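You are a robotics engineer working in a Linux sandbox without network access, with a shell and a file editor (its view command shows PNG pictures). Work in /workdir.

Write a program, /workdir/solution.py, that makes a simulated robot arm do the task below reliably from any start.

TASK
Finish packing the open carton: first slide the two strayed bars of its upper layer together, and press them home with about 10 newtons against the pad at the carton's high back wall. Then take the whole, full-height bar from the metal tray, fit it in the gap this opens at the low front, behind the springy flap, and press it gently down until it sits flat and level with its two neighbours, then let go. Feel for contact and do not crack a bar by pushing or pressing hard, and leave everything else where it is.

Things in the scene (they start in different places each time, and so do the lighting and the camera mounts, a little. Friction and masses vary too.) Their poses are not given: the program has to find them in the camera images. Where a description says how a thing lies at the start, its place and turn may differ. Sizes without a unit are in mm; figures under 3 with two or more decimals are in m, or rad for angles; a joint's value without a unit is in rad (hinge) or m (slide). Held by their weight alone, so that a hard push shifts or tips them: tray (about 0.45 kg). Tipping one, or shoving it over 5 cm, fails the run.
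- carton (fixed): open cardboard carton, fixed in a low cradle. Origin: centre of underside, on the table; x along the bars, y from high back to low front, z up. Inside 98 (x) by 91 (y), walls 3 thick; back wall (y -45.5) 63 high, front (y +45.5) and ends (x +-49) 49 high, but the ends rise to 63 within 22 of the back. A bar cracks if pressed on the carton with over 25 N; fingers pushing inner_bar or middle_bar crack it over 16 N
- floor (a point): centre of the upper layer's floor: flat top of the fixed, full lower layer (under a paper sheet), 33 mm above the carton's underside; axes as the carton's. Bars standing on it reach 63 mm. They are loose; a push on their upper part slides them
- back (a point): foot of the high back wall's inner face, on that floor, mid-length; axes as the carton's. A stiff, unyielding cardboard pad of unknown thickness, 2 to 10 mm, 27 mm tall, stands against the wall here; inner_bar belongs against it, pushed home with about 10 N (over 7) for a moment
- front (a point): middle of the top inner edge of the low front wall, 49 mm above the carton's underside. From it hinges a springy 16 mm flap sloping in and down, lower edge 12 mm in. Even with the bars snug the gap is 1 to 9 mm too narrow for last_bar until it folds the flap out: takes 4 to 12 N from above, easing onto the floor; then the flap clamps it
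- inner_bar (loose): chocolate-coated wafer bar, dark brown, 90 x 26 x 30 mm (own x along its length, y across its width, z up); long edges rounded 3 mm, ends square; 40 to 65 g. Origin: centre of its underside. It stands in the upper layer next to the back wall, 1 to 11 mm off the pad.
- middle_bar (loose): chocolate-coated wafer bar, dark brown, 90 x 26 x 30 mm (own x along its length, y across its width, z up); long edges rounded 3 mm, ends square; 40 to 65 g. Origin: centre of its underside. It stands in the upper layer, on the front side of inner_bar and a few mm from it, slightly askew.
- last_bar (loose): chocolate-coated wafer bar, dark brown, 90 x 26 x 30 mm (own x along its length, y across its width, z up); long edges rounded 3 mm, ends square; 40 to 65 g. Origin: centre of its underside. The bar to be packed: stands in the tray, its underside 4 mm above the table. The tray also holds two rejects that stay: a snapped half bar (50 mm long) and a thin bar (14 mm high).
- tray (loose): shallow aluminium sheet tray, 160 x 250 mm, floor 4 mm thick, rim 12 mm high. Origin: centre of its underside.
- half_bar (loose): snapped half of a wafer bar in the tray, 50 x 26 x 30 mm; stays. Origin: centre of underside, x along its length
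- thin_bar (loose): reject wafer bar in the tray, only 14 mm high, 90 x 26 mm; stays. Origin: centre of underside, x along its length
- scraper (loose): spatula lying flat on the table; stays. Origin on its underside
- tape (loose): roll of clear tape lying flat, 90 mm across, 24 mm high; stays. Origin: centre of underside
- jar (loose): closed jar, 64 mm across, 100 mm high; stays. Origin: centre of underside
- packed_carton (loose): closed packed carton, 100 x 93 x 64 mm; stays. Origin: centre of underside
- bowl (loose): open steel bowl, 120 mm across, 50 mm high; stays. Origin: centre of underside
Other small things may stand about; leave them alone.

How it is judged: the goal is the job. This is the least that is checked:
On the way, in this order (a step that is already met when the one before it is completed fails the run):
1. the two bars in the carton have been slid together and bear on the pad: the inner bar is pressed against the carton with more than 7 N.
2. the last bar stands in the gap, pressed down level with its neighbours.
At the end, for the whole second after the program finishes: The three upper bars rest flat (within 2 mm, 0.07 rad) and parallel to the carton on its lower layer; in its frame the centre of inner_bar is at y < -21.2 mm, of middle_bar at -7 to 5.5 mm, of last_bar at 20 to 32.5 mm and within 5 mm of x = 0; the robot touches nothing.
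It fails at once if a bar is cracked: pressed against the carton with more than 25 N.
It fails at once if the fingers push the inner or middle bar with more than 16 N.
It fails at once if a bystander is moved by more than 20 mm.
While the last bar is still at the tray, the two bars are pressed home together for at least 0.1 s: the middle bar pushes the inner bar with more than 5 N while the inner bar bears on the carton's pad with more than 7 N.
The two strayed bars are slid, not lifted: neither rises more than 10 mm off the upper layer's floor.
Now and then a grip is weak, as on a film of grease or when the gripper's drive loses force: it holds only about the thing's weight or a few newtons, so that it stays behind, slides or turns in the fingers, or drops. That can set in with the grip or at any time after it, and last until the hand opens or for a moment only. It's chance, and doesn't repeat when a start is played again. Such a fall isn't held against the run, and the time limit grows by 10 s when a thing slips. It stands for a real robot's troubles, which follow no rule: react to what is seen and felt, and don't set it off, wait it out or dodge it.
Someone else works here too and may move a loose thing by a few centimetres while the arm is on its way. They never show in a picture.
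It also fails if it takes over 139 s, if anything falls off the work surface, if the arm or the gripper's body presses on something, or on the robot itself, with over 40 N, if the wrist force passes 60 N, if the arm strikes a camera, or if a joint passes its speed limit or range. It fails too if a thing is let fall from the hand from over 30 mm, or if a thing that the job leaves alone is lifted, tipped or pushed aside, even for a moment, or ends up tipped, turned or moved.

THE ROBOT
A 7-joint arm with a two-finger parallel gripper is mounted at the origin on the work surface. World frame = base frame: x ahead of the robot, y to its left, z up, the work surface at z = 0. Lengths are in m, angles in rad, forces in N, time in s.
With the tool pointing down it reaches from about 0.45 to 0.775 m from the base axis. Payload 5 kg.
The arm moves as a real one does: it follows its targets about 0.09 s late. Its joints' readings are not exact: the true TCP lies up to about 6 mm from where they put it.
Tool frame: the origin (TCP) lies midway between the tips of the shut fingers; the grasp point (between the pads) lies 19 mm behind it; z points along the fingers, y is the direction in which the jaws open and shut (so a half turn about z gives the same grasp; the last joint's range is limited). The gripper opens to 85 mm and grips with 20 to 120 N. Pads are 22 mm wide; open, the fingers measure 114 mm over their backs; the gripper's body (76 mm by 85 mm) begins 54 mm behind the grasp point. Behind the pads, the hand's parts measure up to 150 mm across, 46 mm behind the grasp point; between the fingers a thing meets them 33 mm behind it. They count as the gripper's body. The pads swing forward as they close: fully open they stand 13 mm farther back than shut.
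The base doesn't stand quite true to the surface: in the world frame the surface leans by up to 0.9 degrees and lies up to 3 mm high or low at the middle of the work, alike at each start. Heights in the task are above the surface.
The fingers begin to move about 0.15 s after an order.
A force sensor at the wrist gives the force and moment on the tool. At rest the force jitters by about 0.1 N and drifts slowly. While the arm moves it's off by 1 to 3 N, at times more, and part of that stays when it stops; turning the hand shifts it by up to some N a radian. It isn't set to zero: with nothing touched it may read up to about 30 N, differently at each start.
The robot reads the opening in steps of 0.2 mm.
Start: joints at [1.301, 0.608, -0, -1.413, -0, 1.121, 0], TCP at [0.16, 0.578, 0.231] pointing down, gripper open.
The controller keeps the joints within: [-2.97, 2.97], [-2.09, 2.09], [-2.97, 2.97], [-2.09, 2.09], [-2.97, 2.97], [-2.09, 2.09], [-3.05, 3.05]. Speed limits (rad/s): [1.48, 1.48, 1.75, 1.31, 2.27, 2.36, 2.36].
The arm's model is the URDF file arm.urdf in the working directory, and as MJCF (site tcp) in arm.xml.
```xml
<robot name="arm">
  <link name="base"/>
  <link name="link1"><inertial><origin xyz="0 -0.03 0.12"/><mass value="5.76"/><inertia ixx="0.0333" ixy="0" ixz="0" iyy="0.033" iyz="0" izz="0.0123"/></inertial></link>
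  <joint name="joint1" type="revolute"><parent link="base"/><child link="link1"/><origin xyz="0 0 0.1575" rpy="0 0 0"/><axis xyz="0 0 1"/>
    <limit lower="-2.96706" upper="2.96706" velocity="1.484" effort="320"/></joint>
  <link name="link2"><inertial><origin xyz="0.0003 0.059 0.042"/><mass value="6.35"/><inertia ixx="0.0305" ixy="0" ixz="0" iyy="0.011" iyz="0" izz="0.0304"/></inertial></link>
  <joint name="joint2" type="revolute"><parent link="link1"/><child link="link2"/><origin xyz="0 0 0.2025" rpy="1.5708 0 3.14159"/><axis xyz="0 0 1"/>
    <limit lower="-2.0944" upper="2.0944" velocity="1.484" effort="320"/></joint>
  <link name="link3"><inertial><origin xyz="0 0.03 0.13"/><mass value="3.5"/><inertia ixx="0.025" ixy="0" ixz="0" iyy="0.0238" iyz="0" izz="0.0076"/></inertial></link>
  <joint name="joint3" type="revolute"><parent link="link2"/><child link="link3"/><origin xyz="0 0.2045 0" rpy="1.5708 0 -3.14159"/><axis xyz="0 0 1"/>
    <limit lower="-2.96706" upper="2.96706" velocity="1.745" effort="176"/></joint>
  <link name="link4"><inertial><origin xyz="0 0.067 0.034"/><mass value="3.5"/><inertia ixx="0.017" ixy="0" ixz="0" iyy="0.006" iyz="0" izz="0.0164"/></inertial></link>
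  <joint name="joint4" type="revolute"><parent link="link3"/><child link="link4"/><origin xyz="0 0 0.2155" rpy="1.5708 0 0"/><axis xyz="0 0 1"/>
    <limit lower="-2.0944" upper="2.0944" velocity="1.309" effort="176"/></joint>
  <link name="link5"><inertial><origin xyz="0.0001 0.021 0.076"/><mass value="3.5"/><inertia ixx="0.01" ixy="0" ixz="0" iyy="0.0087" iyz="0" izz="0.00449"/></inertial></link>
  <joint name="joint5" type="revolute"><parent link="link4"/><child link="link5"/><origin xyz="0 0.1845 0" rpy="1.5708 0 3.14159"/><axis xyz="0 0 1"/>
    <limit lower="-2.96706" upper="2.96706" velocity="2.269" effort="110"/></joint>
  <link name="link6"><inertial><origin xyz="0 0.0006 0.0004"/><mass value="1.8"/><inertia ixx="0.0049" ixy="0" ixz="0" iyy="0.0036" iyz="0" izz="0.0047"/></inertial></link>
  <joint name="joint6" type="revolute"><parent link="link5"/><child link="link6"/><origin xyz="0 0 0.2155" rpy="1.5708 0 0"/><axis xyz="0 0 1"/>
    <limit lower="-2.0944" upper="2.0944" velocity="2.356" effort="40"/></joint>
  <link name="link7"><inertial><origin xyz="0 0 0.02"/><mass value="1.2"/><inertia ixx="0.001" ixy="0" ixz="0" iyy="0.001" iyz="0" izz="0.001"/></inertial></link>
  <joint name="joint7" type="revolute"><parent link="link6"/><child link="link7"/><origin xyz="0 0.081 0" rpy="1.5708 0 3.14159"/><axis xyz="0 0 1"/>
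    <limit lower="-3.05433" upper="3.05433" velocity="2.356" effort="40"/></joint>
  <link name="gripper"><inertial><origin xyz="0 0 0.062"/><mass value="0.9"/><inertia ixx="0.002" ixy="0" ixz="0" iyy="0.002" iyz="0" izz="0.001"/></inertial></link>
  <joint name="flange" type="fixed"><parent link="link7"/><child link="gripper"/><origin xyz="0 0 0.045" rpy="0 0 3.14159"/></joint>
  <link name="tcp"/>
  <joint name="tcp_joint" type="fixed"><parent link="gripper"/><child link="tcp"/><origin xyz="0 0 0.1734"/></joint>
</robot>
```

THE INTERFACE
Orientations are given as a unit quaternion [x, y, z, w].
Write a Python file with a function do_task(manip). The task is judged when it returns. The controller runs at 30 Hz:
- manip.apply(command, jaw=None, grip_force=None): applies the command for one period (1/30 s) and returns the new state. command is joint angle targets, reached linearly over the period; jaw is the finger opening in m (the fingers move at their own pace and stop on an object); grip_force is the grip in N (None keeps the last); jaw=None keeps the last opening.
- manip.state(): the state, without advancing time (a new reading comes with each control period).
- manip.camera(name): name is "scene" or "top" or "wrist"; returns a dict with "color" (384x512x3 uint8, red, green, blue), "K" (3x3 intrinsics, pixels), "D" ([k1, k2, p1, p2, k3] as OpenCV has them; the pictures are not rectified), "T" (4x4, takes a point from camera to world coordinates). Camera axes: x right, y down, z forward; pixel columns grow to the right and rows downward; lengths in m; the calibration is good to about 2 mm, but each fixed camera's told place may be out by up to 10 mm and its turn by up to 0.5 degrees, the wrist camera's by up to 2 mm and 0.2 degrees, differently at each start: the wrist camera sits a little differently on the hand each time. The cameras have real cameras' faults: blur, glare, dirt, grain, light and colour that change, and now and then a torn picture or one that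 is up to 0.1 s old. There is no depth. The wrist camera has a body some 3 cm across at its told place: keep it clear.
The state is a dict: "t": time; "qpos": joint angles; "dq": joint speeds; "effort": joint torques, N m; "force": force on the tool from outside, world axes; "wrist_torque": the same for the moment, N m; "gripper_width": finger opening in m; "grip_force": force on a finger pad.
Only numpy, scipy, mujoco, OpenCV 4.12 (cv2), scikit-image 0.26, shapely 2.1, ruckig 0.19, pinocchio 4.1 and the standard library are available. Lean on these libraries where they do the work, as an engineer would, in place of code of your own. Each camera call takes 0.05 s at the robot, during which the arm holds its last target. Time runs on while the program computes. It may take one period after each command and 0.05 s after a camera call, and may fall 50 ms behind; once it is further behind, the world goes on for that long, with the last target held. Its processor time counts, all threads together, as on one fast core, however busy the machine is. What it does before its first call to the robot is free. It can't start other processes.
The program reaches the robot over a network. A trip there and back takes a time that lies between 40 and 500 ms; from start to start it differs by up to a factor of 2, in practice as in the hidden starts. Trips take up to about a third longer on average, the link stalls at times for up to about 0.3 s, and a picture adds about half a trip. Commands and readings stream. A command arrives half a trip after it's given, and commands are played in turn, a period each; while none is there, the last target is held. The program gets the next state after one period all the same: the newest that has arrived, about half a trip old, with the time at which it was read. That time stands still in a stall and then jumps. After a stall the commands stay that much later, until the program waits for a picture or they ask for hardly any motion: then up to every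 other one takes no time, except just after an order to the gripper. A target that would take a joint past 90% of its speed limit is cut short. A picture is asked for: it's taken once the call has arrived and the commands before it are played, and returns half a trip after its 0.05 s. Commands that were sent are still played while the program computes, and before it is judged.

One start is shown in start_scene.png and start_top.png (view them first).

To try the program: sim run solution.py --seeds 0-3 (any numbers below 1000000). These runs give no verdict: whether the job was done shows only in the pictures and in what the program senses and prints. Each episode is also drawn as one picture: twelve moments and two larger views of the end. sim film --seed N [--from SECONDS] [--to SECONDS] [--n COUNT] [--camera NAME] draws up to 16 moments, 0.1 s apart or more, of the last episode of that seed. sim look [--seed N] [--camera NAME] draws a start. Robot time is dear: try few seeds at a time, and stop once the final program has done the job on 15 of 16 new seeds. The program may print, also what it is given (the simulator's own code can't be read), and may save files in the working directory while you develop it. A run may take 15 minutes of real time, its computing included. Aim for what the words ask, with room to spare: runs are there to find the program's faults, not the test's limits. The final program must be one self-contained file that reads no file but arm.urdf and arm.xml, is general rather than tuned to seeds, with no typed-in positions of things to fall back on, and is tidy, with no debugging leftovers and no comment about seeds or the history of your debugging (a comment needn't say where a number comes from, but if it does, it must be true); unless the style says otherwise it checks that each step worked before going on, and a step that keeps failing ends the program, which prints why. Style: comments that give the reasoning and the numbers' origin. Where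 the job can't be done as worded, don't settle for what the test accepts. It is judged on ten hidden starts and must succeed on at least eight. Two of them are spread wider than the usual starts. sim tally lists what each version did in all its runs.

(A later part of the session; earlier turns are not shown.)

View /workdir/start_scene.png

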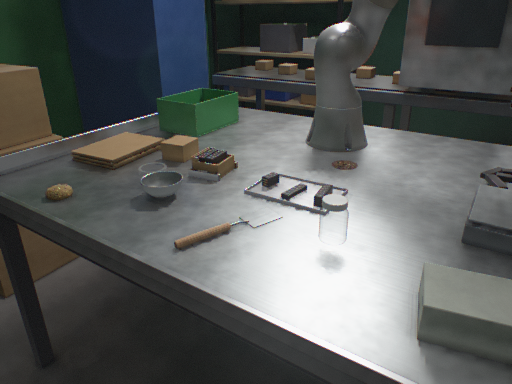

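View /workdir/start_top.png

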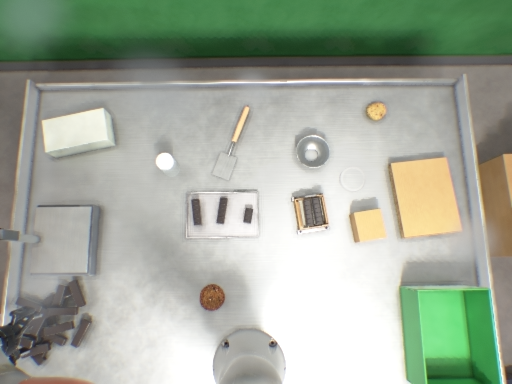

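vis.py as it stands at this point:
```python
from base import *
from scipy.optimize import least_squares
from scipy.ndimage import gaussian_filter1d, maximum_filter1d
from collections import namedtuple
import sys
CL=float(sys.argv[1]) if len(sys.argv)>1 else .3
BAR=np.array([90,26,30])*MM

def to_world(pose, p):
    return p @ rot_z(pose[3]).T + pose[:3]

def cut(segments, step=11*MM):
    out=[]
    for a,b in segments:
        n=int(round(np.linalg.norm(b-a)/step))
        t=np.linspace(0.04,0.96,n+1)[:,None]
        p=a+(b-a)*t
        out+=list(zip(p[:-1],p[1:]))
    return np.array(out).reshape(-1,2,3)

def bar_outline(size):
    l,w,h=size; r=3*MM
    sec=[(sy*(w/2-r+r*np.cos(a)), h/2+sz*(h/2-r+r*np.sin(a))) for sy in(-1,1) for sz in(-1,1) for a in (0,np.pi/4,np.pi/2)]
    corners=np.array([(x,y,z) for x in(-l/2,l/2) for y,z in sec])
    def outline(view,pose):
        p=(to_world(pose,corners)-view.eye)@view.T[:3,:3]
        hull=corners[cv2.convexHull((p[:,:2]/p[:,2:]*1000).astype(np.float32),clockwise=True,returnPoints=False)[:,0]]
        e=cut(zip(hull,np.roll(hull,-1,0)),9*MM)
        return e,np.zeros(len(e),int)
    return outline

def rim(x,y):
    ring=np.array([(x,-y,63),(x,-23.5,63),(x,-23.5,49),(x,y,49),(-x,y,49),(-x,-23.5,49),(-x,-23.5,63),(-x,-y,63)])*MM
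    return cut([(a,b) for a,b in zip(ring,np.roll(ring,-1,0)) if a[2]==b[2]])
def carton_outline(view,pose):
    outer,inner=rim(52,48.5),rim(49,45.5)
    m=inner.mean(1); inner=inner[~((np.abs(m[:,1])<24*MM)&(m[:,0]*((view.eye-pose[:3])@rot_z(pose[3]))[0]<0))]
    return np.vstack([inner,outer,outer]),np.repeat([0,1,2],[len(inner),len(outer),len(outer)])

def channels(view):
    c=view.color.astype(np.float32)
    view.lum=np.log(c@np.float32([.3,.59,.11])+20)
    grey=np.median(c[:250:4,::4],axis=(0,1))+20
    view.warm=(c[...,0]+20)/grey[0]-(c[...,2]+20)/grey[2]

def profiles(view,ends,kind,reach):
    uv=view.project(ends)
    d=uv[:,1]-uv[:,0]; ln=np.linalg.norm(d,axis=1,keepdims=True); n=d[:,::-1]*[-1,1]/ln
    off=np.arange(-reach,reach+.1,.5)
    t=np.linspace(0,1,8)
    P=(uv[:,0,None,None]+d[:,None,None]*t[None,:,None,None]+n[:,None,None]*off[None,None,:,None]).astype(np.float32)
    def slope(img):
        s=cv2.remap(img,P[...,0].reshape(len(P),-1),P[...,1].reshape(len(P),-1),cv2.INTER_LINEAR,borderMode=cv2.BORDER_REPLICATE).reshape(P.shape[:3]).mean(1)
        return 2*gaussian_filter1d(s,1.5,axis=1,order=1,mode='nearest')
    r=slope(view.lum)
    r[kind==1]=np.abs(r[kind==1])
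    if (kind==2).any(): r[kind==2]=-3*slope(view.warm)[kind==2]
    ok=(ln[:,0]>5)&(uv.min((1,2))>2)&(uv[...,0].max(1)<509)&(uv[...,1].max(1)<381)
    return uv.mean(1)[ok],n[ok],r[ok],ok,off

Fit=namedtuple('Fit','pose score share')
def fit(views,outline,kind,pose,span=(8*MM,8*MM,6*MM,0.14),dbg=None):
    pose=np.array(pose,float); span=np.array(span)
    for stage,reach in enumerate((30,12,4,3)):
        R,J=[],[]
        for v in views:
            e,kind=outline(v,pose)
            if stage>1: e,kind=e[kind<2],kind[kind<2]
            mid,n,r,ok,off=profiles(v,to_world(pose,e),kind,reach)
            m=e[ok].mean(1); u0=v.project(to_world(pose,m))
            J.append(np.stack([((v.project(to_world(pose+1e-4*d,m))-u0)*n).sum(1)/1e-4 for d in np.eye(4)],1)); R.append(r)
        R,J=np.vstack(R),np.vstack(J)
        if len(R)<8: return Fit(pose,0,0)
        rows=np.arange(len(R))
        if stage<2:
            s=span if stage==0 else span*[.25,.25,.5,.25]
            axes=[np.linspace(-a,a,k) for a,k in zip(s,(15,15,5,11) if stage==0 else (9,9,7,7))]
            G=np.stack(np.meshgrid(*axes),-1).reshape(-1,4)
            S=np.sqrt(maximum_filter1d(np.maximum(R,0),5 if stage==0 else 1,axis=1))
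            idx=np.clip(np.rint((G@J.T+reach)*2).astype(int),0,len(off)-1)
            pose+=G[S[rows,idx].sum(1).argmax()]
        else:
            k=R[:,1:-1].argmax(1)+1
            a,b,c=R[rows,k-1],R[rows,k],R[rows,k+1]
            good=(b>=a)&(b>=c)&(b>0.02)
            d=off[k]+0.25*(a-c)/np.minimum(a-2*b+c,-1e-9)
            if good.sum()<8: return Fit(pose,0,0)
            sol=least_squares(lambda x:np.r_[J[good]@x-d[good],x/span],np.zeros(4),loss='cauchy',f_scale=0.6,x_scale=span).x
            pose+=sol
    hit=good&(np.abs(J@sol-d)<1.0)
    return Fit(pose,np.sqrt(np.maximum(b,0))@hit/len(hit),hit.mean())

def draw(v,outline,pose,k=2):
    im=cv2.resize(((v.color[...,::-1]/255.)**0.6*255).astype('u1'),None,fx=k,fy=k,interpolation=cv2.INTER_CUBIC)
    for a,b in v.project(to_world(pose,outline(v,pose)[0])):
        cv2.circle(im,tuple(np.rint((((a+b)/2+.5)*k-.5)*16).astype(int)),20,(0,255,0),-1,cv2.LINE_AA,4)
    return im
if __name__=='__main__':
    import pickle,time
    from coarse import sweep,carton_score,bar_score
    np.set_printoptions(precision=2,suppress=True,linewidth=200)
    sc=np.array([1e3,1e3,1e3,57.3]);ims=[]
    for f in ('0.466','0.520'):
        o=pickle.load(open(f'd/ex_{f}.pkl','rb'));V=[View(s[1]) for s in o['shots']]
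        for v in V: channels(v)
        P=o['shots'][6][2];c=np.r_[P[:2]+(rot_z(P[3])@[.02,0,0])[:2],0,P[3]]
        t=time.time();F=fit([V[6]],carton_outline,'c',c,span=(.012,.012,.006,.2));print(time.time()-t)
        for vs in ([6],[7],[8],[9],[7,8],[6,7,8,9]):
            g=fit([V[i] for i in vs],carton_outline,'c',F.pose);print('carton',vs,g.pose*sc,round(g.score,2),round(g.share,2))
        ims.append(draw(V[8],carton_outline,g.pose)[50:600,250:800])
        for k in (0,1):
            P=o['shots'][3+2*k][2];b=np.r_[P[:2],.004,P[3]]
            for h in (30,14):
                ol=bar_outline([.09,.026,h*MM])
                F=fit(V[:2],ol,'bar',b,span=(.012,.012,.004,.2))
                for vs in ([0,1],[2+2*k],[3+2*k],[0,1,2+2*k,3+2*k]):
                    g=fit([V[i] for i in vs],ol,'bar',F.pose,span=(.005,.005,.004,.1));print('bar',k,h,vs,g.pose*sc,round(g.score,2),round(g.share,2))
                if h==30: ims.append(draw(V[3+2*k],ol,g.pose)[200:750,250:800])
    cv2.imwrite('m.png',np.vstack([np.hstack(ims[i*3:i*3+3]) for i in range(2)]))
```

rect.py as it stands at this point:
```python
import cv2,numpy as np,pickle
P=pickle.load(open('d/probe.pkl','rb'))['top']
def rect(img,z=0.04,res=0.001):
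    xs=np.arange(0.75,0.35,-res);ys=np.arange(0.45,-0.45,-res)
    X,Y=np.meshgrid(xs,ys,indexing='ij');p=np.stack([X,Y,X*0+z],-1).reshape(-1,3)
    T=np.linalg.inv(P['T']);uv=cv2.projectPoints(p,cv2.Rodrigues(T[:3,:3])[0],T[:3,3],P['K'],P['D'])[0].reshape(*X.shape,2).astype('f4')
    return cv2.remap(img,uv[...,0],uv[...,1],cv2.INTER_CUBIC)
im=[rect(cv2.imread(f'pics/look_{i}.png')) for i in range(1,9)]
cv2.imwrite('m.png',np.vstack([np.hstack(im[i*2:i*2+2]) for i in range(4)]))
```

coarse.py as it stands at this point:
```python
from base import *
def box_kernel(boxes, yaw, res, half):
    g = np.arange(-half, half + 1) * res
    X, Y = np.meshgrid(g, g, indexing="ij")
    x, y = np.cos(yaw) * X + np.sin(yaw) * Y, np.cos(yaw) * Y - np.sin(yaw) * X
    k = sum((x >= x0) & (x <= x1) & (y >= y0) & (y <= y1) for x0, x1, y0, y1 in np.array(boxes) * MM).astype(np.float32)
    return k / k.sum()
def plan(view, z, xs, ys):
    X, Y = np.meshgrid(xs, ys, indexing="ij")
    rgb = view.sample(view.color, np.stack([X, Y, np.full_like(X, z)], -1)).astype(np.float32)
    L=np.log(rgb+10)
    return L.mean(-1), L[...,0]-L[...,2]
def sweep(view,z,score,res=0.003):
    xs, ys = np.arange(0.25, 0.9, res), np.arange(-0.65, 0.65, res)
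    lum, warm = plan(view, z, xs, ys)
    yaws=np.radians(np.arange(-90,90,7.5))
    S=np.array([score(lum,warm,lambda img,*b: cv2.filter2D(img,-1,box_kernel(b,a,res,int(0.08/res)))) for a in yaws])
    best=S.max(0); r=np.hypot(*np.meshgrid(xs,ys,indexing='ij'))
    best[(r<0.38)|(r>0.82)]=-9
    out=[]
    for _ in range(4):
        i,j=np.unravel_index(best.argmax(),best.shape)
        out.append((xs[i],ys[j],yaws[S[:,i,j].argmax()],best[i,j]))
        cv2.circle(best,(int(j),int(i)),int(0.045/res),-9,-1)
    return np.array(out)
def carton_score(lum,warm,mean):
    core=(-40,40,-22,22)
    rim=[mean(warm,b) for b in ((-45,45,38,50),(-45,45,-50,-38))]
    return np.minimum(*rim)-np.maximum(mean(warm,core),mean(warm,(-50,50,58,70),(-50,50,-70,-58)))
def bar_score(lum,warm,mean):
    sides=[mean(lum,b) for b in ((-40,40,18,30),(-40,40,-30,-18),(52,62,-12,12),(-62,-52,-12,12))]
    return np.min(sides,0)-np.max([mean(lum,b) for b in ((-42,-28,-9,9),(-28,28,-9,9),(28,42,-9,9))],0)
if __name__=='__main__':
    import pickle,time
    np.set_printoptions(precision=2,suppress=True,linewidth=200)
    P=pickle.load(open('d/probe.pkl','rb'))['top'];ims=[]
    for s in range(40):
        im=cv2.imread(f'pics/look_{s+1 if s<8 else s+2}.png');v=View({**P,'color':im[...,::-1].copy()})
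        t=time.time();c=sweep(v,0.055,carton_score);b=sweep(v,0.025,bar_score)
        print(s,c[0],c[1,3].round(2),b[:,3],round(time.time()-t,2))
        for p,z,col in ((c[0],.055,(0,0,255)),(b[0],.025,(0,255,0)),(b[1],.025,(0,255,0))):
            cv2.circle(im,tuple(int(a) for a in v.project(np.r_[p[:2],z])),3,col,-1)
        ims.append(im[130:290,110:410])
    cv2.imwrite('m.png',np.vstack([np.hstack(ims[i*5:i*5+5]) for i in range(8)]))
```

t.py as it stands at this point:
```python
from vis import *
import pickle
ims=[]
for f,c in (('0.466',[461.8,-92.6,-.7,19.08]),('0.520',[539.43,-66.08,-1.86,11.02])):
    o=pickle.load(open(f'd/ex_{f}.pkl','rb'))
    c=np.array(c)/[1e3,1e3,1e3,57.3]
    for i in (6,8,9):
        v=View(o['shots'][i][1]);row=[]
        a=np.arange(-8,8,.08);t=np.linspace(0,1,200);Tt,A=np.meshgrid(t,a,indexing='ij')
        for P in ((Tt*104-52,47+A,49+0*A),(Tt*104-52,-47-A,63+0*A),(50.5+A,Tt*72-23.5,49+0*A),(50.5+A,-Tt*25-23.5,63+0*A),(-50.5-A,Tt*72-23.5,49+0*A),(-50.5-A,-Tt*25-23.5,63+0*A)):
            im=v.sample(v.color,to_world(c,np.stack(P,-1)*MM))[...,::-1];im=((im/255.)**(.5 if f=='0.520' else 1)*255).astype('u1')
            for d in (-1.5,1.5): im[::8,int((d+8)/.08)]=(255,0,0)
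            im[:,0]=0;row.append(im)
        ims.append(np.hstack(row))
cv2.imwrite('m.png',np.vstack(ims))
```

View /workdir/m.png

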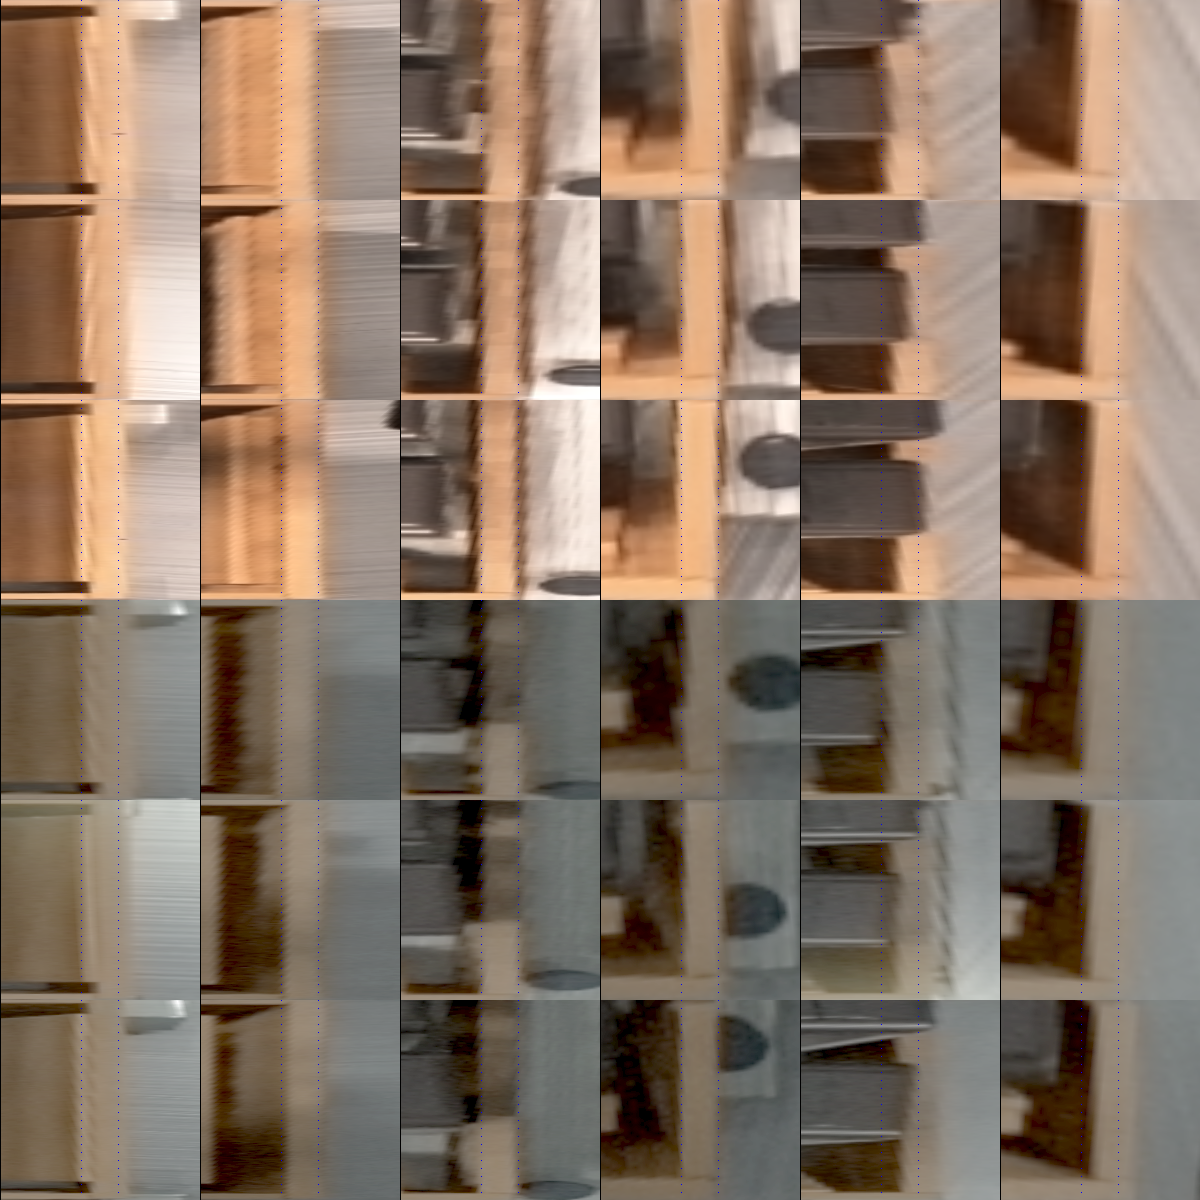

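```bash
cd /workdir; cat > solution.py <<'E'
"""Finish packing a carton of wafer bars.

1. Find the carton: roughly in the top camera, then to about 1 mm with the wrist camera.
2. Feel the top of its front wall (true height), then push the two bars home (true place
   of the gap). Both are in the arm's own readings, so the readings' errors cancel.
3. Tell the full bar from the rejects by its outline in two views, and pinch its top.
4. Lower it into the gap. There is no room for a finger beside it there, so it is let go
   once it is between the walls, and the shut fingertips press it past the flap.

A pose is [x, y, z, yaw] in m and rad; the tool always points straight down.
"""
from collections import deque, namedtuple

import cv2
import mujoco
import numpy as np
from ruckig import InputParameter, Ruckig, Trajectory
from scipy.ndimage import gaussian_filter1d, maximum_filter1d
from scipy.optimize import least_squares
from scipy.spatial.transform import Rotation

cv2.setNumThreads(1)  # all threads' time is counted, so more of them gain nothing

MM = 1e-3
DT = 1 / 30
DOWN = np.array([0.0, 0.0, -1.0])

# Sizes from the task's description.
BAR_W, BAR_H = 26 * MM, 30 * MM
WALL_TOP, LEVEL = 49 * MM, 63 * MM      # low walls; tops of seated bars
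SNUG_FACE = (8.5 * MM, 16.5 * MM)       # middle bar's front: -45.5 + pad (2..10) + 2 * 26
TRAY_FLOOR = 4 * MM

FINGER = 6.5 * MM       # thickness of a fingertip, read off wrist pictures
PINCH = 9.5 * MM        # depth of the grip: 3 of rounded edge, the rest flat
GRIP = 25.0             # N; the bar weighs under 0.7 N
JAW_READY = 42 * MM     # 8 mm to spare on each side, yet clear of the next bar
TRAVEL_Z = 0.17         # fingertips well above the tallest thing, the 100 mm jar

# Stiffness in N/m as (arm alone, arm and contact in series), measured by touching.
STIFF_DOWN = (60e3, 30e3)
STIFF_SIDE = (20e3, 10e3)


class Failed(Exception):
    """A step that did not work and cannot be put right."""


class Slipped(Exception):
    """The bar has left the fingers."""


def rot_z(angle):
    c, s = np.cos(angle), np.sin(angle)
    return np.array([[c, -s, 0], [s, c, 0], [0, 0, 1]])


def to_world(pose, points):
    return np.asarray(points) @ rot_z(pose[3]).T + pose[:3]


def to_local(pose, points):
    return (np.asarray(points) - pose[:3]) @ rot_z(pose[3])


def offset(pose, x=0.0, y=0.0, z=0.0):
    """The pose shifted along its own axes."""
    return np.r_[to_world(pose, [x, y, z]), pose[3]]


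def at_height(pose, z):
    return np.r_[pose[:2], z, pose[3]]


def half_turn(angle):
    return (angle + np.pi / 2) % np.pi - np.pi / 2


def outward(pose):
    """Of the two equal grasps, the one with the camera away from the base (joint 7 near 0)."""
    bearing = np.arctan2(pose[1], pose[0])
    return np.r_[pose[:3], bearing + half_turn(pose[3] - bearing)]


# ---------------------------------------------------------------------------- seeing

class View:
    """One picture with its calibration."""

    def __init__(self, shot):
        self.color, self.K, self.D, self.T = (np.asarray(shot[k]) for k in ("color", "K", "D", "T"))
        self.eye = self.T[:3, 3]
        # Log brightness makes contrast independent of exposure; the 20 tames grain in the dark.
        rgb = self.color.astype(np.float32) + 20
        self.bright = np.log(rgb @ np.float32([0.3, 0.59, 0.11]))
        # Cardboard is redder than the grey table, which fills most of the picture.
        grey = np.median(rgb[90:250:4, ::4], axis=(0, 1))
        self.warm = rgb[..., 0] / grey[0] - rgb[..., 2] / grey[2]
        self.hue = np.log(rgb[..., 0] / rgb[..., 2])

    def project(self, points):
        """World points to pixels. (cv2.projectPoints also builds Jacobians: too slow for maps.)"""
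        p = (points - self.eye) @ self.T[:3, :3]
        x, y = p[..., 0] / p[..., 2], p[..., 1] / p[..., 2]
        k1, k2, p1, p2, k3 = self.D
        r2 = x * x + y * y
        gain = 1 + r2 * (k1 + r2 * (k2 + r2 * k3))
        u = x * gain + 2 * p1 * x * y + p2 * (r2 + 2 * x * x)
        v = y * gain + 2 * p2 * x * y + p1 * (r2 + 2 * y * y)
        return np.stack([u, v], -1) * np.diag(self.K)[:2] + self.K[:2, 2]


def sample(image, pixels):
    flat = pixels.reshape(len(pixels), -1, 2).astype(np.float32)
    values = cv2.remap(image, flat, None, cv2.INTER_LINEAR, borderMode=cv2.BORDER_REPLICATE)
    return values.reshape(pixels.shape[:-1])


def carton_pattern(bright, hue, mean):
    """A square of cardboard: every side redder than both the table outside and the core."""
    sides = [((-45, 45, 38, 50), (-45, 45, 58, 70)), ((-45, 45, -50, -38), (-45, 45, -70, -58)),
             ((46, 55, -42, 42), (62, 74, -42, 42)), ((-55, -46, -42, 42), (-74, -62, -42, 42))]
    core = mean(hue, (-38, 38, -20, 20))
    rims = [(mean(hue, rim), mean(hue, outside)) for rim, outside in sides]
    above = np.array([rim - np.maximum(outside, core) for rim, outside in rims])
    return above.min(0) + above.mean(0)


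def bar_pattern(bright, hue, mean):
    """A 90 x 26 patch that is darker all along than each of its four sides."""
    sides = (-40, 40, 19, 31), (-40, 40, -31, -19), (52, 62, -12, 12), (-62, -52, -12, 12)
    parts = (-42, -28, -9, 9), (-28, 28, -9, 9), (28, 42, -9, 9)
    return (np.min([mean(bright, box) for box in sides], 0)
            - np.max([mean(bright, box) for box in parts], 0))


def search(view, pattern, height, centre, half_size, count):
    """The best rough matches of a pattern in a plan of the picture at the given height.

    A pattern compares mean values over boxes (x0, x1, y0, y1 in mm). Returns (pose, score)s.
    """
    cell = 3 * MM
    xs, ys = (np.arange(c - h, c + h, cell) for c, h in zip(centre, half_size))
    X, Y = np.meshgrid(xs, ys, indexing="ij")
    pixels = view.project(np.stack([X, Y, np.full_like(X, height)], -1))
    bright, hue = sample(view.bright, pixels), sample(view.hue, pixels)
    grid = np.stack([*np.mgrid[-28:29, -28:29], np.zeros((57, 57))], -1) * cell / MM
    yaws = np.radians(np.arange(-90, 90, 7.5))
    scores = []
    for yaw in yaws:
        x, y, _ = np.moveaxis(grid @ rot_z(yaw), -1, 0)

        def mean(image, box):
            inside = (x >= box[0]) & (x <= box[1]) & (y >= box[2]) & (y <= box[3])
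            return cv2.filter2D(image, -1, np.float32(inside / inside.sum()))

        scores.append(pattern(bright, hue, mean))
    best, turn = np.max(scores, 0), np.argmax(scores, 0)
    # The work lies within the arm's reach (0.45 to 0.775 m), give or take 7 cm.
    best[(np.hypot(X, Y) < 0.38) | (np.hypot(X, Y) > 0.845)] = -np.inf
    best[((pixels < 0) | (pixels > view.color.shape[1::-1])).any(-1)] = -np.inf
    found = []
    for _ in range(count):
        i = np.unravel_index(best.argmax(), best.shape)
        if best[i] > 0:
            found.append((np.array([X[i], Y[i], 0.0, yaws[turn[i]]]), float(best[i])))
        best[np.hypot(X - X[i], Y - Y[i]) < 35 * MM] = -np.inf
    return found


# An outline is a function (view, pose) -> short pieces of edge in the thing's own frame,
# running anticlockwise in the picture, and for each piece what to expect across it.
DARK_INSIDE, ANY_STEP, WARM_INSIDE = range(3)


def pieces(segments, length):
    """Cut segments into pieces of about the given length, leaving out the very corners."""
    out = []
    for a, b in segments:
        stops = np.linspace(0.04, 0.96, round(np.linalg.norm(b - a) / length) + 1)
        points = a + np.outer(stops, b - a)
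        out += zip(points[:-1], points[1:])
    return np.array(out).reshape(-1, 2, 3)


def rim_pieces(x, y):
    ring = MM * np.array([(x, -y, 63), (x, -23.5, 63), (x, -23.5, 49), (x, y, 49),
                          (-x, y, 49), (-x, -23.5, 49), (-x, -23.5, 63), (-x, -y, 63)])
    return pieces([(a, b) for a, b in zip(ring, np.roll(ring, -1, 0)) if a[2] == b[2]], 11 * MM)


OUTER_RIM, INNER_RIM = rim_pieces(52, 48.5), rim_pieces(49, 45.5)


def carton_outline(view, pose):
    """The walls' top edges. Colour is sure but blurred; brightness is sharp, so both are used."""
    x, y, _ = INNER_RIM.mean(1).T
    behind_bars = (np.abs(y) < 24 * MM) & (x * to_local(pose, view.eye)[0] < 0)
    under_flap = y > 45 * MM
    inner = INNER_RIM[~behind_bars & ~under_flap]
    kinds = np.repeat([DARK_INSIDE, ANY_STEP, WARM_INSIDE], [len(inner), len(OUTER_RIM), len(OUTER_RIM)])
    return np.vstack([inner, OUTER_RIM, OUTER_RIM]), kinds


def bar_outline(length, width, height, from_x=-np.inf):
    """The silhouette of a bar (mm) with its long edges rounded 3 mm, from from_x onward."""
    section = [(sy * (width / 2 - 3 + 3 * np.cos(a)), height / 2 + sz * (height / 2 - 3 + 3 * np.sin(a)))
               for sy in (-1, 1) for sz in (-1, 1) for a in (0, np.pi / 4, np.pi / 2)]
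    corners = MM * np.array([(x, y, z) for x in (-length / 2, length / 2) for y, z in section])

    def outline(view, pose):
        rays = (to_world(pose, corners) - view.eye) @ view.T[:3, :3]
        flat = np.float32(1000 * rays[:, :2] / rays[:, 2:])
        hull = corners[cv2.convexHull(flat, clockwise=True, returnPoints=False)[:, 0]]
        edges = pieces(zip(hull, np.roll(hull, -1, 0)), 7 * MM)
        edges = edges[edges[..., 0].min(1) > from_x * MM]
        return edges, np.full(len(edges), DARK_INSIDE)

    return outline


FULL_BAR, THIN_BAR, HALF_BAR = bar_outline(90, 26, 30), bar_outline(90, 26, 14), bar_outline(50, 26, 30)
HELD_BAR = bar_outline(90, 26, 30, from_x=16)   # the part in front of the 22 mm wide pads

# score: mean strength of the edges met; share: the part of the outline that met one.
Fit = namedtuple("Fit", "pose score share")


def edge_strengths(view, outline, pose, shifts):
    """For each piece: the edge's strength at each sideways shift (px), and d(shift)/d(pose)."""
    edges, kinds = outline(view, pose)
    ends = view.project(to_world(pose, edges))
    seen = ((ends > 2) & (ends < np.array(view.color.shape[1::-1]) - 3)).all((1, 2))
    edges, kinds, ends = edges[seen], kinds[seen], ends[seen]
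    if not seen.any():
        return np.empty((0, len(shifts))), np.empty((0, 4))
    along = ends[:, 1] - ends[:, 0]
    normal = along[:, ::-1] * [-1, 1] / np.linalg.norm(along, axis=1, keepdims=True)
    points = ends[:, :1] + along[:, None] * np.linspace(0, 1, 8)[:, None]
    pixels = points[:, :, None] + normal[:, None, None] * shifts[:, None]

    def slope(image):
        return 2 * gaussian_filter1d(sample(image, pixels).mean(1), 1.5, order=1, mode="nearest")

    strength = slope(view.bright)
    strength[kinds == ANY_STEP] = np.abs(strength[kinds == ANY_STEP])
    if (kinds == WARM_INSIDE).any():   # colour is spread over about three times as many pixels
        strength[kinds == WARM_INSIDE] = -3 * slope(view.warm)[kinds == WARM_INSIDE]
    here = view.project(to_world(pose, edges.mean(1)))
    moved = [view.project(to_world(pose + step, edges.mean(1))) for step in 1e-4 * np.eye(4)]
    return strength, ((moved - here) * normal).sum(-1).T / 1e-4


def fit(views, outline, guess, span):
    """Lay an outline on the edges of all views, searching guess +- span.

    Two grid searches keep shadows and neighbouring edges from catching the fit; two rounds
    of robust least squares on the nearest edges then bring it below a pixel.
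    """
    pose, span = np.array(guess, float), np.array(span)

    def measure(reach):
        shifts = np.arange(-reach, reach + 0.1, 0.5)
        strengths, jacobians = zip(*(edge_strengths(v, outline, pose, shifts) for v in views))
        return np.vstack(strengths), np.vstack(jacobians), shifts

    for reach, part, counts, slack in ((36, 1, (15, 15, 5, 9), 5), (12, (0.25, 0.25, 0.5, 0.25), (9, 9, 7, 7), 1)):
        strength, jacobian, shifts = measure(reach)
        axes = [np.linspace(-s, s, n) for s, n in zip(span * part, counts)]
        steps = np.stack(np.meshgrid(*axes), -1).reshape(-1, 4)
        # The root lets many weak edges outvote a few strong ones.
        votes = np.sqrt(maximum_filter1d(np.maximum(strength, 0), slack, axis=1))
        column = np.rint(2 * (np.float32(steps) @ np.float32(jacobian.T) + reach)).astype(np.int32)
        pose += steps[votes[np.arange(len(votes)), column.clip(0, len(shifts) - 1)].sum(1).argmax()]
    for reach in (4, 3):
        strength, jacobian, shifts = measure(reach)
        k = strength[:, 1:-1].argmax(1) + 1
        before, peak, after = (strength[np.arange(len(k)), k + i] for i in (-1, 0, 1))
        met = (peak >= np.maximum(before, after)) & (peak > 0.02)   # 2 % a pixel: above the grain
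        if met.sum() < 6:
            return Fit(pose, 0.0, 0.0)
        shift = shifts[k] + 0.25 * (before - after) / np.minimum(before - 2 * peak + after, -1e-9)
        step = least_squares(lambda s: np.r_[jacobian[met] @ s - shift[met], s / span], np.zeros(4),
                             loss="cauchy", f_scale=0.6, x_scale=span).x
        pose += step
    met &= np.abs(jacobian @ step - shift) < 1.2
    return Fit(pose, float(np.sqrt(peak[met]).sum() / len(met)), float(met.mean()))


WIDE = (10 * MM, 10 * MM, 6 * MM, 0.12)     # after a rough search (3 mm cells, 7.5 degree steps)
NEAR = (5 * MM, 5 * MM, 4 * MM, 0.06)       # after an earlier fit


# ---------------------------------------------------------------------------- moving

class Arm:
    def __init__(self, manip):
        self.model = mujoco.MjModel.from_xml_path("arm.xml")
        self.data = mujoco.MjData(self.model)
        self.manip = manip
        self.state = manip.state()
        self.q = np.array(self.state["qpos"])
        position, axes = self.frame(self.q)
        self.pose = np.r_[position, np.arctan2(axes[1, 0], axes[0, 0])]   # the last one commanded
        self.forces = deque([self.state["force"]], maxlen=6)
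        self.holding = False

    def frame(self, q):
        self.data.qpos[:] = q
        mujoco.mj_kinematics(self.model, self.data)
        return self.data.site_xpos[0].copy(), self.data.site_xmat[0].reshape(3, 3).copy()

    def position(self):
        """Where the newest joint readings put the TCP."""
        return self.frame(self.state["qpos"])[0]

    def solve(self, pose):
        """Newton's method from the last target; joint 3 stays put, which keeps the elbow up."""
        goal = rot_z(pose[3]) @ np.diag([1.0, -1.0, -1.0])
        q, jacobian, free = self.q.copy(), np.zeros((6, 7)), [0, 1, 3, 4, 5, 6]
        for _ in range(20):
            position, axes = self.frame(q)
            error = np.r_[pose[:3] - position, Rotation.from_matrix(goal @ axes.T).as_rotvec()]
            if np.abs(error).max() < 1e-6 and (np.abs(q) < self.model.jnt_range[:, 1] - 0.01).all():
                return q
            mujoco.mj_comPos(self.model, self.data)
            mujoco.mj_jacSite(self.model, self.data, jacobian[:3], jacobian[3:], 0)
            q[free] += np.linalg.solve(jacobian[:, free], error)
        raise Failed(f"the pose {pose.round(3)} is out of reach")

    def send(self, pose, jaw=None):
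        self.q, self.pose = self.solve(pose), pose
        self.state = self.manip.apply(self.q, jaw=jaw, grip_force=GRIP)
        self.forces.append(self.state["force"])
        if self.holding and self.state["gripper_width"] < BAR_W - 6 * MM:
            self.holding = False
            raise Slipped

    def wait(self, seconds):
        for _ in range(round(seconds / DT)):
            self.send(self.pose)

    def move(self, goal, speed=0.3):
        """A jerk-limited straight line. A turn counts 0.25 m a radian."""
        start, way = self.pose, goal - self.pose
        length = max(np.linalg.norm(way[:3]), 0.25 * abs(way[3]), 1e-6)
        limits, path = InputParameter(1), Trajectory(1)
        limits.current_position, limits.target_position = [0.0], [length]
        limits.max_velocity, limits.max_acceleration, limits.max_jerk = [speed], [0.8], [5.0]
        Ruckig(1).calculate(limits, path)
        for t in np.arange(DT, path.duration + DT, DT):
            self.send(start + way * path.at_time(min(t, path.duration))[0][0] / length)

    def settle(self):
        """Wait until the readings, which come late, show the arm at rest; returns the force."""
        recent = deque(maxlen=self.forces.maxlen)
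        for _ in range(round(2.0 / DT)):
            self.send(self.pose)
            recent.append(np.linalg.norm(self.position() - self.pose[:3]))
            if len(recent) == recent.maxlen and max(recent) < 0.5 * MM and np.ptp(recent) < 0.05 * MM:
                break
        return np.mean(self.forces, 0)

    def set_jaw(self, width):
        """Order the fingers without waiting for them."""
        self.send(self.pose, jaw=width)

    def await_jaw(self, low, high):
        """Wait for the fingers to come to rest between two openings; False if they do not."""
        recent = deque(maxlen=6)
        for _ in range(round(2.5 / DT)):
            self.send(self.pose)
            recent.append(self.state["gripper_width"])
            if len(recent) == recent.maxlen and low <= recent[-1] <= high and np.ptp(recent) < 0.3 * MM:
                return True
        return False

    def look(self, pose=None):
        """A wrist picture, once the arm's 0.09 s lag and a picture's 0.1 s of age have passed."""
        if pose is not None:
            self.move(pose)
        self.wait(0.3)
        return View(self.manip.camera("wrist"))

    def feel(self, direction, distance, zero, stop, limit, stiffness, speed=4 * MM):
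        """Advance until the resistance reaches stop (N) or the distance is covered.

        A contact is felt about half a second late, and against 30 N/mm even 1.5 mm/s then
        overshoots by over 20 N. So the target never leads the newest reading by more than
        would give `limit` newtons if something rigid began right there. That holds however
        slow the link is, and through its stalls. Returns whether the force was reached.
        """
        start, arm_alone, in_series = self.pose, *stiffness
        travel, since_end = 0.0, 0.0
        while since_end < 1.5:
            force = (zero - np.mean(list(self.forces)[-2:], 0)) @ direction
            reached = (self.position() - start[:3]) @ direction
            if force >= stop:
                return True
            if reached + max(force, 0) / arm_alone > distance - 0.1 * MM:
                break
            allowed = reached + force / arm_alone + (limit - force) / in_series
            # A slight creep remains, in case things are softer than measured.
            travel = min(travel + np.clip(allowed - travel, 0.08 * MM * DT, speed * DT), distance)
            since_end += DT * (travel == distance)
            self.send(start + np.r_[direction * travel, 0])
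        return False


# ---------------------------------------------------------------------------- the job

class Packer:
    def __init__(self, manip):
        self.arm = Arm(manip)
        self.top = View(manip.camera("top"))
        self.carton = None      # its pose; the height is corrected by touch
        self.face = None        # y of the middle bar's front face in the carton, by touch

    def say(self, text):
        print(f"{self.arm.state['t']:6.1f} s  {text}")

    def in_carton(self, x, y, z):
        """The hand's pose at a point of the carton, with the jaws across the bars."""
        return outward(offset(self.carton, x, y, z))

    def go_over(self, pose):
        """Travel to a pose by way of the safe height."""
        if np.linalg.norm(pose[:2] - self.arm.pose[:2]) > 0.1 and self.arm.pose[2] < TRAVEL_Z - 0.05:
            self.arm.move(at_height(self.arm.pose, TRAVEL_Z - 0.05))
        self.arm.move(pose)

    def search_table(self, pattern, height, count):
        return search(self.top, pattern, height, (0.56, 0.0), (0.3, 0.6), count)

    def find_carton(self):
        """Visit the top camera's candidates until the wrist camera confirms one."""
        arm = self.arm
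        for rough, _ in self.search_table(carton_pattern, 55 * MM, 3):
            hand = offset(outward(at_height(rough, TRAVEL_Z)), x=-30 * MM)
            # A chord from far away would cut inside the arm's reach, so go by the mid bearing.
            middle = (arm.pose + hand) / 2
            middle[:2] *= max(1, 0.45 / np.hypot(*middle[:2]))
            if np.linalg.norm(middle - (arm.pose + hand) / 2) > 0.02:
                arm.move(middle)
            arm.move(hand, speed=0.4)
            for _ in range(2):   # a picture may be torn
                if self.measure_carton(arm.look(hand), rough):
                    return
        raise Failed("the carton was not found")

    def measure_carton(self, view, rough):
        # The pattern is nearly square, so the stepped rim decides which side is the front.
        def best_turn(views, pose, turns):
            fits = [fit(views, carton_outline, pose + [0, 0, 0, turn], WIDE) for turn in turns]
            return sorted(fits, key=lambda f: -f.score)

        found = search(view, carton_pattern, 55 * MM, rough[:2], (0.09, 0.09), 1)
        if not found:
            return False
        first = best_turn([view], found[0][0], np.arange(4) * np.pi / 2)[0]
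        if first.share < 0.45:
            return False
        # The camera sits 13 mm to the left of the TCP; these views are 25 mm to either side.
        hand = outward(at_height(first.pose, 0.115))
        views = [self.arm.look(offset(hand, -35 * MM, y * MM)) for y in (12, -38)]
        best, reverse = best_turn(views + [view], first.pose, (0, np.pi))
        best = fit(views, carton_outline, best.pose, NEAR)
        self.say(f"carton at {(best.pose[:3] / MM).round(1)} mm, turned {np.degrees(best.pose[3]):.1f} deg; "
                 f"{best.share:.0%} of its rim seen ({reverse.share:.0%} if reversed)")
        self.carton = best.pose
        return best.share > 0.55 and abs(best.pose[2]) < 15 * MM

    def feel_height(self):
        """Touch the front wall's top, which is fixed and cannot crack, with the shut fingers."""
        arm = self.arm
        arm.set_jaw(0.0)
        # At y = 50 the tips cover the wall (45.5..48.5) but hardly the flap.
        arm.move(self.in_carton(0, 50 * MM, LEVEL + 12 * MM))
        if not arm.await_jaw(-MM, 2 * MM):
            raise Failed("the fingers do not shut")
        arm.move(self.in_carton(0, 50 * MM, WALL_TOP + 4.5 * MM), speed=0.05)
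        zero = arm.settle()
        if not arm.feel(DOWN, 10 * MM, zero, stop=3, limit=14, stiffness=STIFF_DOWN):
            raise Failed("the carton's front wall is not where it was seen")
        error = arm.position()[2] - (self.carton[2] + WALL_TOP)
        self.carton[2] += error
        self.say(f"front wall felt {error / MM:+.1f} mm from where it was seen")

    def push_home(self):
        """Slide both bars back with the flat of a finger, low down so that they do not tip."""
        arm = self.arm
        back = rot_z(self.carton[3]) @ [0, -1, 0]
        height = WALL_TOP + 3 * MM
        arm.move(self.in_carton(0, 50 * MM, height))
        # Up to 3 mm short of the thickest pad's stop the bars are free and need no feeling.
        arm.move(self.in_carton(0, SNUG_FACE[1] + 3 * MM + FINGER, height), speed=0.02)
        zero = arm.settle()
        if not arm.feel(back, 15 * MM, zero, stop=9.5, limit=11, stiffness=STIFF_SIDE):
            raise Failed("the bars meet no pad")
        arm.wait(0.9)   # half a second for the readings to catch up, the rest is the hold
        pressed = np.mean(arm.forces, 0)
        self.face = to_local(self.carton, arm.position())[1] - FINGER
        arm.move(arm.pose - np.r_[3 * MM * back, 0], speed=0.01)
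        force = (arm.settle() - pressed) @ back
        self.say(f"bars pressed home with {force:.1f} N; middle bar's face at y = {self.face / MM:.1f} mm")
        if force < 8 or not SNUG_FACE[0] - 4 * MM < self.face < SNUG_FACE[1] + 3 * MM:
            raise Failed("the bars are not home")
        arm.move(at_height(arm.pose, 0.09))

    def survey(self, centre):
        """Look for the full bar around a point, from two sides so that heights show."""
        hand = at_height(centre, TRAVEL_Z)
        hand[3] = np.arctan2(centre[1], centre[0]) / 2
        side = np.sign(to_local(hand, self.arm.pose[:3])[1]) or 1
        self.go_over(offset(hand, -30 * MM, side * 45 * MM - 13 * MM))
        views = [self.arm.look(), self.arm.look(offset(hand, -30 * MM, -side * 45 * MM - 13 * MM))]
        floor = self.carton[2] + TRAY_FLOOR
        full = []
        for view in views:
            for rough, _ in search(view, bar_pattern, floor + 20 * MM, centre[:2], (0.13, 0.2), 3):
                if np.linalg.norm(rough[:2] - self.carton[:2]) < 60 * MM:
                    continue
                bar, thin = (fit(views, shape, at_height(rough, floor), WIDE) for shape in (FULL_BAR, THIN_BAR))
                self.say(f"  cand {(bar.pose*[1e3,1e3,1e3,57.3]).round(1)} {bar.score:.2f} {bar.share:.2f} thin {thin.pose[2]*1e3:.1f} {thin.score:.2f} {thin.share:.2f}")
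                # The thin bar's top is 16 mm lower: a fit over 9 mm off is the other kind's.
                thin_wins = thin.score > bar.score and abs(thin.pose[2] - floor) < 9 * MM
                if bar.share > 0.6 and bar.pose[2] > floor - 9 * MM and not thin_wins:
                    full.append(bar)
            if full:
                return max(full, key=lambda f: f.score).pose
        return None

    def find_bar(self, places):
        for place in places:
            bar = self.survey(place)
            if bar is not None:
                return bar
        raise Failed("the full bar was not found")

    def tray_places(self):
        """Where the top camera saw long bars: first between the best two, if they are close."""
        seen = [pose for pose, _ in self.search_table(bar_pattern, 25 * MM, 5)
                if np.linalg.norm(pose[:2] - self.carton[:2]) > 0.1]
        if len(seen) > 1 and np.linalg.norm(seen[0][:2] - seen[1][:2]) < 0.2:
            seen.insert(0, (seen[0] + seen[1]) / 2)
        return seen[:4]

    def aim(self, bar):
        """Measure the bar from just above, last thing before the grasp: it may have been moved."""
        self.arm.set_jaw(JAW_READY)
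        for _ in range(3):
            # 38 mm back, the camera is over the bar: its outline is that of the top alone.
            bar = outward(bar)
            view = self.arm.look(offset(bar, -38 * MM, 0, BAR_H + 14 * MM))
            seen = fit([view], FULL_BAR, bar, NEAR)
            self.say(f"  aim {(seen.pose*[1e3,1e3,1e3,57.3]).round(1)} {seen.score:.2f} {seen.share:.2f}")
            if seen.share > 0.75 and np.abs(seen.pose - bar)[:3].max() < 6 * MM:
                return seen.pose
        return None

    def grasp(self, bar):
        arm = self.arm
        arm.move(offset(bar, z=BAR_H + 6 * MM))
        arm.move(offset(bar, z=BAR_H - PINCH), speed=0.05)
        arm.set_jaw(0.0)
        if not arm.await_jaw(BAR_W - 3 * MM, BAR_W + 3 * MM):
            raise Slipped
        arm.holding = True
        arm.move(at_height(arm.pose, self.carton[2] + LEVEL + 5 * MM + BAR_H - PINCH), speed=0.1)

    def seat_in_hand(self):
        """How the bar sits, as a shift from the intended grasp in the hand's axes."""
        intended = offset(self.arm.pose, z=PINCH - BAR_H)
        seen = fit([self.arm.look()], HELD_BAR, intended, NEAR)
        self.say(f"  hand {(to_local(intended, seen.pose[:3])*1e3).round(1)} {(seen.pose[3]-intended[3])*57.3:.1f} {seen.score:.2f} {seen.share:.2f}")
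        return to_local(intended, seen.pose[:3])

    def insert(self):
        """Lower the bar until the fingertips are just above its neighbour, and let go."""
        arm = self.arm
        y = self.face + BAR_W / 2 + 1 * MM
        arm.move(self.in_carton(0, y, LEVEL + 5 * MM + BAR_H - PINCH), speed=0.15)
        self.seat_in_hand()
        zero = arm.settle()
        way = arm.pose[2] - (self.carton[2] + LEVEL + 1 * MM)
        met = arm.feel(DOWN, way, zero, stop=3, limit=18, stiffness=STIFF_DOWN)
        top = arm.position()[2] + PINCH - self.carton[2]
        self.say(f"bar lowered, its top at {top / MM:.1f} mm" + (", against the flap" if met else ""))
        if top - BAR_H > WALL_TOP:
            raise Failed("the bar does not enter the gap")
        arm.holding = False
        arm.set_jaw(36 * MM)
        arm.await_jaw(32 * MM, 40 * MM)
        return top

    def press(self, top):
        arm = self.arm
        y = self.face + BAR_W / 2
        arm.move(self.in_carton(0, y, top + 8 * MM))
        arm.set_jaw(0.0)
        self.arm.look(offset(self.in_carton(0, y, 0.1), -38 * MM))
        arm.move(self.in_carton(0, y, top + 3 * MM))
        arm.await_jaw(-MM, 2 * MM)
        zero = arm.settle()
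        met = arm.feel(DOWN, top + 5 * MM - LEVEL, zero, stop=15, limit=18, stiffness=STIFF_DOWN)
        arm.wait(0.6)
        self.say(f"pressed {met}: {(arm.position()[2] - self.carton[2]) / MM:.2f} mm {np.mean(arm.forces, 0) - zero}")
        arm.move(at_height(arm.pose, 0.1))
        self.arm.look(offset(self.in_carton(0, y, 0.1), -38 * MM))

    def run(self):
        self.find_carton()
        self.feel_height()
        self.push_home()
        self.arm.look(offset(self.in_carton(0, self.face-0.013, 0.1), -38 * MM))
        self.arm.set_jaw(JAW_READY)
        bar = self.aim(self.find_bar(self.tray_places()))
        self.grasp(bar)
        self.seat_in_hand()
        self.press(self.insert())


def do_task(manip):
    try:
        Packer(manip).run()
    except Failed as why:
        print(f"Stopped: {why}.")
E
cat > devtail.py <<'E'

import pickle as _pk, traceback as _tb
_do=do_task
class _Spy:
    def __init__(s,m): s.m=m; s.log=[]; s.shots=[]; s.t=0
    def state(s): return s.m.state()
    def apply(s,q,**k):
        x=s.m.apply(q,**k); s.t=x['t']; s.log.append(np.r_[x['t'],q,x['qpos'],x['force'],x['wrist_torque'],x['gripper_width'],x['grip_force']]); return x
    def camera(s,n):
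        c=s.m.camera(n); s.shots.append((n,s.t,c)); return c
def do_task(m):
    s=_Spy(m)
    try: _do(s)
    except Exception: print(_tb.format_exc())
    import zlib
    name='d/r_%08x.pkl'%zlib.crc32(s.shots[0][2]['T'].tobytes())
    _pk.dump({'log':np.array(s.log),'shots':s.shots},open(name,'wb')); print(name)
E
cat > go.sh <<'E'
cat solution.py devtail.py $2 > dev.py; sim run dev.py --seeds $1
E
cat > t.py <<'E'
from solution import *
import pickle,time
np.set_printoptions(precision=2,suppress=True,linewidth=200)
P=pickle.load(open('d/probe.pkl','rb'))['top'];ims=[]
for s in range(40):
    im=cv2.imread(f'pics/look_{s+1 if s<8 else s+2}.png');v=View({**P,'color':im[...,::-1].copy()})
    t=time.time();c=search(v,carton_pattern,.055,(.56,0),(.3,.6),3)
    print(s,c[0][0],[round(x[1],2) for x in c],round(time.time()-t,2))
for f,c in (('0.466',[461.8,-92.6]),('0.520',[539.43,-66.08])):
    o=pickle.load(open(f'd/ex_{f}.pkl','rb'));V=[View(s[1]) for s in o['shots']]
    r=search(V[6],carton_pattern,.055,np.array(c)*MM+.01,(.09,.09),1);print(r)
    for vs in ([6],[6,8,9]):
      for k in range(4):
        g=fit([V[i] for i in vs],carton_outline,r[0][0]+[0,0,0,k*np.pi/2],WIDE);print(g.pose*[1e3,1e3,1e3,57.3],round(g.score,2),round(g.share,2))
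E
python t.py
```

```text
0 [ 0.46 -0.09  0.    0.26] [0.29, 0.1, 0.09] 0.74
1 [ 0.54 -0.07  0.    0.13] [0.34, 0.12, 0.11] 0.75
2 [ 0.62 -0.23  0.    0.26] [0.35, 0.11, 0.1] 0.76
3 [ 0.53 -0.34  0.    0.13] [0.27, 0.1, 0.09] 0.72
4 [ 0.53 -0.22  0.    0.13] [0.21, 0.11, 0.1] 0.73
5 [ 0.51 -0.07  0.   -0.26] [0.35, 0.09, 0.09] 0.73
6 [ 0.5  -0.17  0.   -0.13] [0.2, 0.11, 0.11] 0.72
7 [ 0.49 -0.22  0.   -0.13] [0.31, 0.12, 0.1] 0.71
8 [ 0.65 -0.16  0.   -0.26] [0.28, 0.12, 0.11] 0.72
9 [ 0.6  -0.12  0.    0.26] [0.27, 0.09, 0.09] 0.73
10 [ 0.47 -0.26  0.   -0.26] [0.17, 0.13, 0.12] 0.72
11 [ 0.51 -0.31  0.    0.13] [0.2, 0.05, 0.04] 0.75
12 [ 0.49 -0.05  0.   -0.26] [0.31, 0.12, 0.11] 0.73
13 [ 0.58 -0.16  0.   -0.13] [0.25, 0.11, 0.1] 0.74
14 [ 0.46 -0.21  0.   -0.39] [0.16, 0.14, 0.11] 0.77
15 [ 0.62 -0.13  0.    0.26] [0.21, 0.1, 0.1] 0.76
16 [ 0.5  -0.23  0.    0.13] [0.29, 0.12, 0.12] 0.75
17 [ 0.57 -0.23  0.   -0.13] [0.31, 0.19, 0.11] 0.74
18 [ 0.45 -0.13  0.   -0.26] [0.16, 0.15, 0.09] 0.74
19 [0.78 0.04 0.   0.13] [0.12, 0.12, 0.09] 0.74
20 [ 0.44 -0.19  0.   -0.26] [0.23, 0.11, 0.11] 0.72
21 [ 0.53 -0.16  0.   -0.13] [0.35, 0.11, 0.08] 0.72
22 [ 0.46 -0.31  0.    0.13] [0.11, 0.08, 0.07] 0.71
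23 [0.58 0.03 0.   0.26] [0.15, 0.12, 0.11] 0.7
24 [ 0.51 -0.19  0.    0.13] [0.35, 0.13, 0.12] 0.73
25 [ 0.59 -0.26  0.    0.  ] [0.11, 0.09, 0.08] 0.72
26 [ 0.57 -0.23  0.   -0.26] [0.31, 0.08, 0.08] 0.72
27 [0.26 0.56 0.   0.13] [0.14, 0.11, 0.1] 0.72
28 [ 0.54 -0.08  0.    0.  ] [0.23, 0.1, 0.1] 0.72
29 [ 0.47 -0.15  0.    0.13] [0.3, 0.12, 0.11] 0.73
30 [ 0.53 -0.28  0.    0.13] [0.2, 0.11, 0.11] 0.73
31 [ 0.55 -0.2   0.   -0.13] [0.27, 0.1, 0.1] 0.72
32 [ 0.61 -0.23  0.   -0.26] [0.31, 0.08, 0.08] 0.72
33 [ 0.51 -0.25  0.   -0.13] [0.39, 0.12, 0.11] 0.72
34 [ 0.56 -0.2   0.    0.13] [0.21, 0.17, 0.1] 0.73
35 [ 0.43 -0.27  0.   -0.26] [0.2, 0.11, 0.11] 0.74
36 [ 0.55 -0.14  0.    0.13] [0.26, 0.09, 0.09] 0.75
37 [ 0.59 -0.27  0.    0.13] [0.3, 0.12, 0.1] 0.74
38 [ 0.56 -0.14  0.    0.26] [0.31, 0.09, 0.08] 0.75
39 [ 0.53 -0.09  0.   -0.13] [0.11, 0.11, 0.1] 0.73
[(array([ 0.46, -0.09,  0.  ,  0.26]), 0.5057407021522522)]
[462.3  -91.38   2.12  19.15] 0.28 0.74
[467.72 -92.7   -6.9  108.27] 0.23 0.61
[463.29 -93.82   7.02 198.6 ] 0.26 0.65
[462.9  -94.19  -5.78 290.09] 0.19 0.48
[462.12 -92.13   1.05  19.02] 0.29 0.71
[466.16 -93.2   -8.33 108.6 ] 0.2 0.47
[462.88 -94.09   3.53 198.98] 0.22 0.54
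[466.64 -94.22   0.16 289.34] 0.17 0.43
[(array([ 0.54, -0.07,  0.  ,  0.13]), 0.44892990589141846)]
[539.49 -64.87   1.32  11.32] 0.37 0.87
[543.64 -67.87  -8.07 101.23] 0.31 0.75
[539.86 -67.05   7.74 191.47] 0.31 0.72
[536.99 -69.23  -9.14 280.55] 0.21 0.49
[539.12 -65.54   0.39  11.26] 0.36 0.84
[543.21 -67.1   -9.48 102.13] 0.2 0.48
[540.28 -66.74  -7.76 191.59] 0.19 0.43
[538.26 -68.39  -6.65 280.5 ] 0.19 0.47
```

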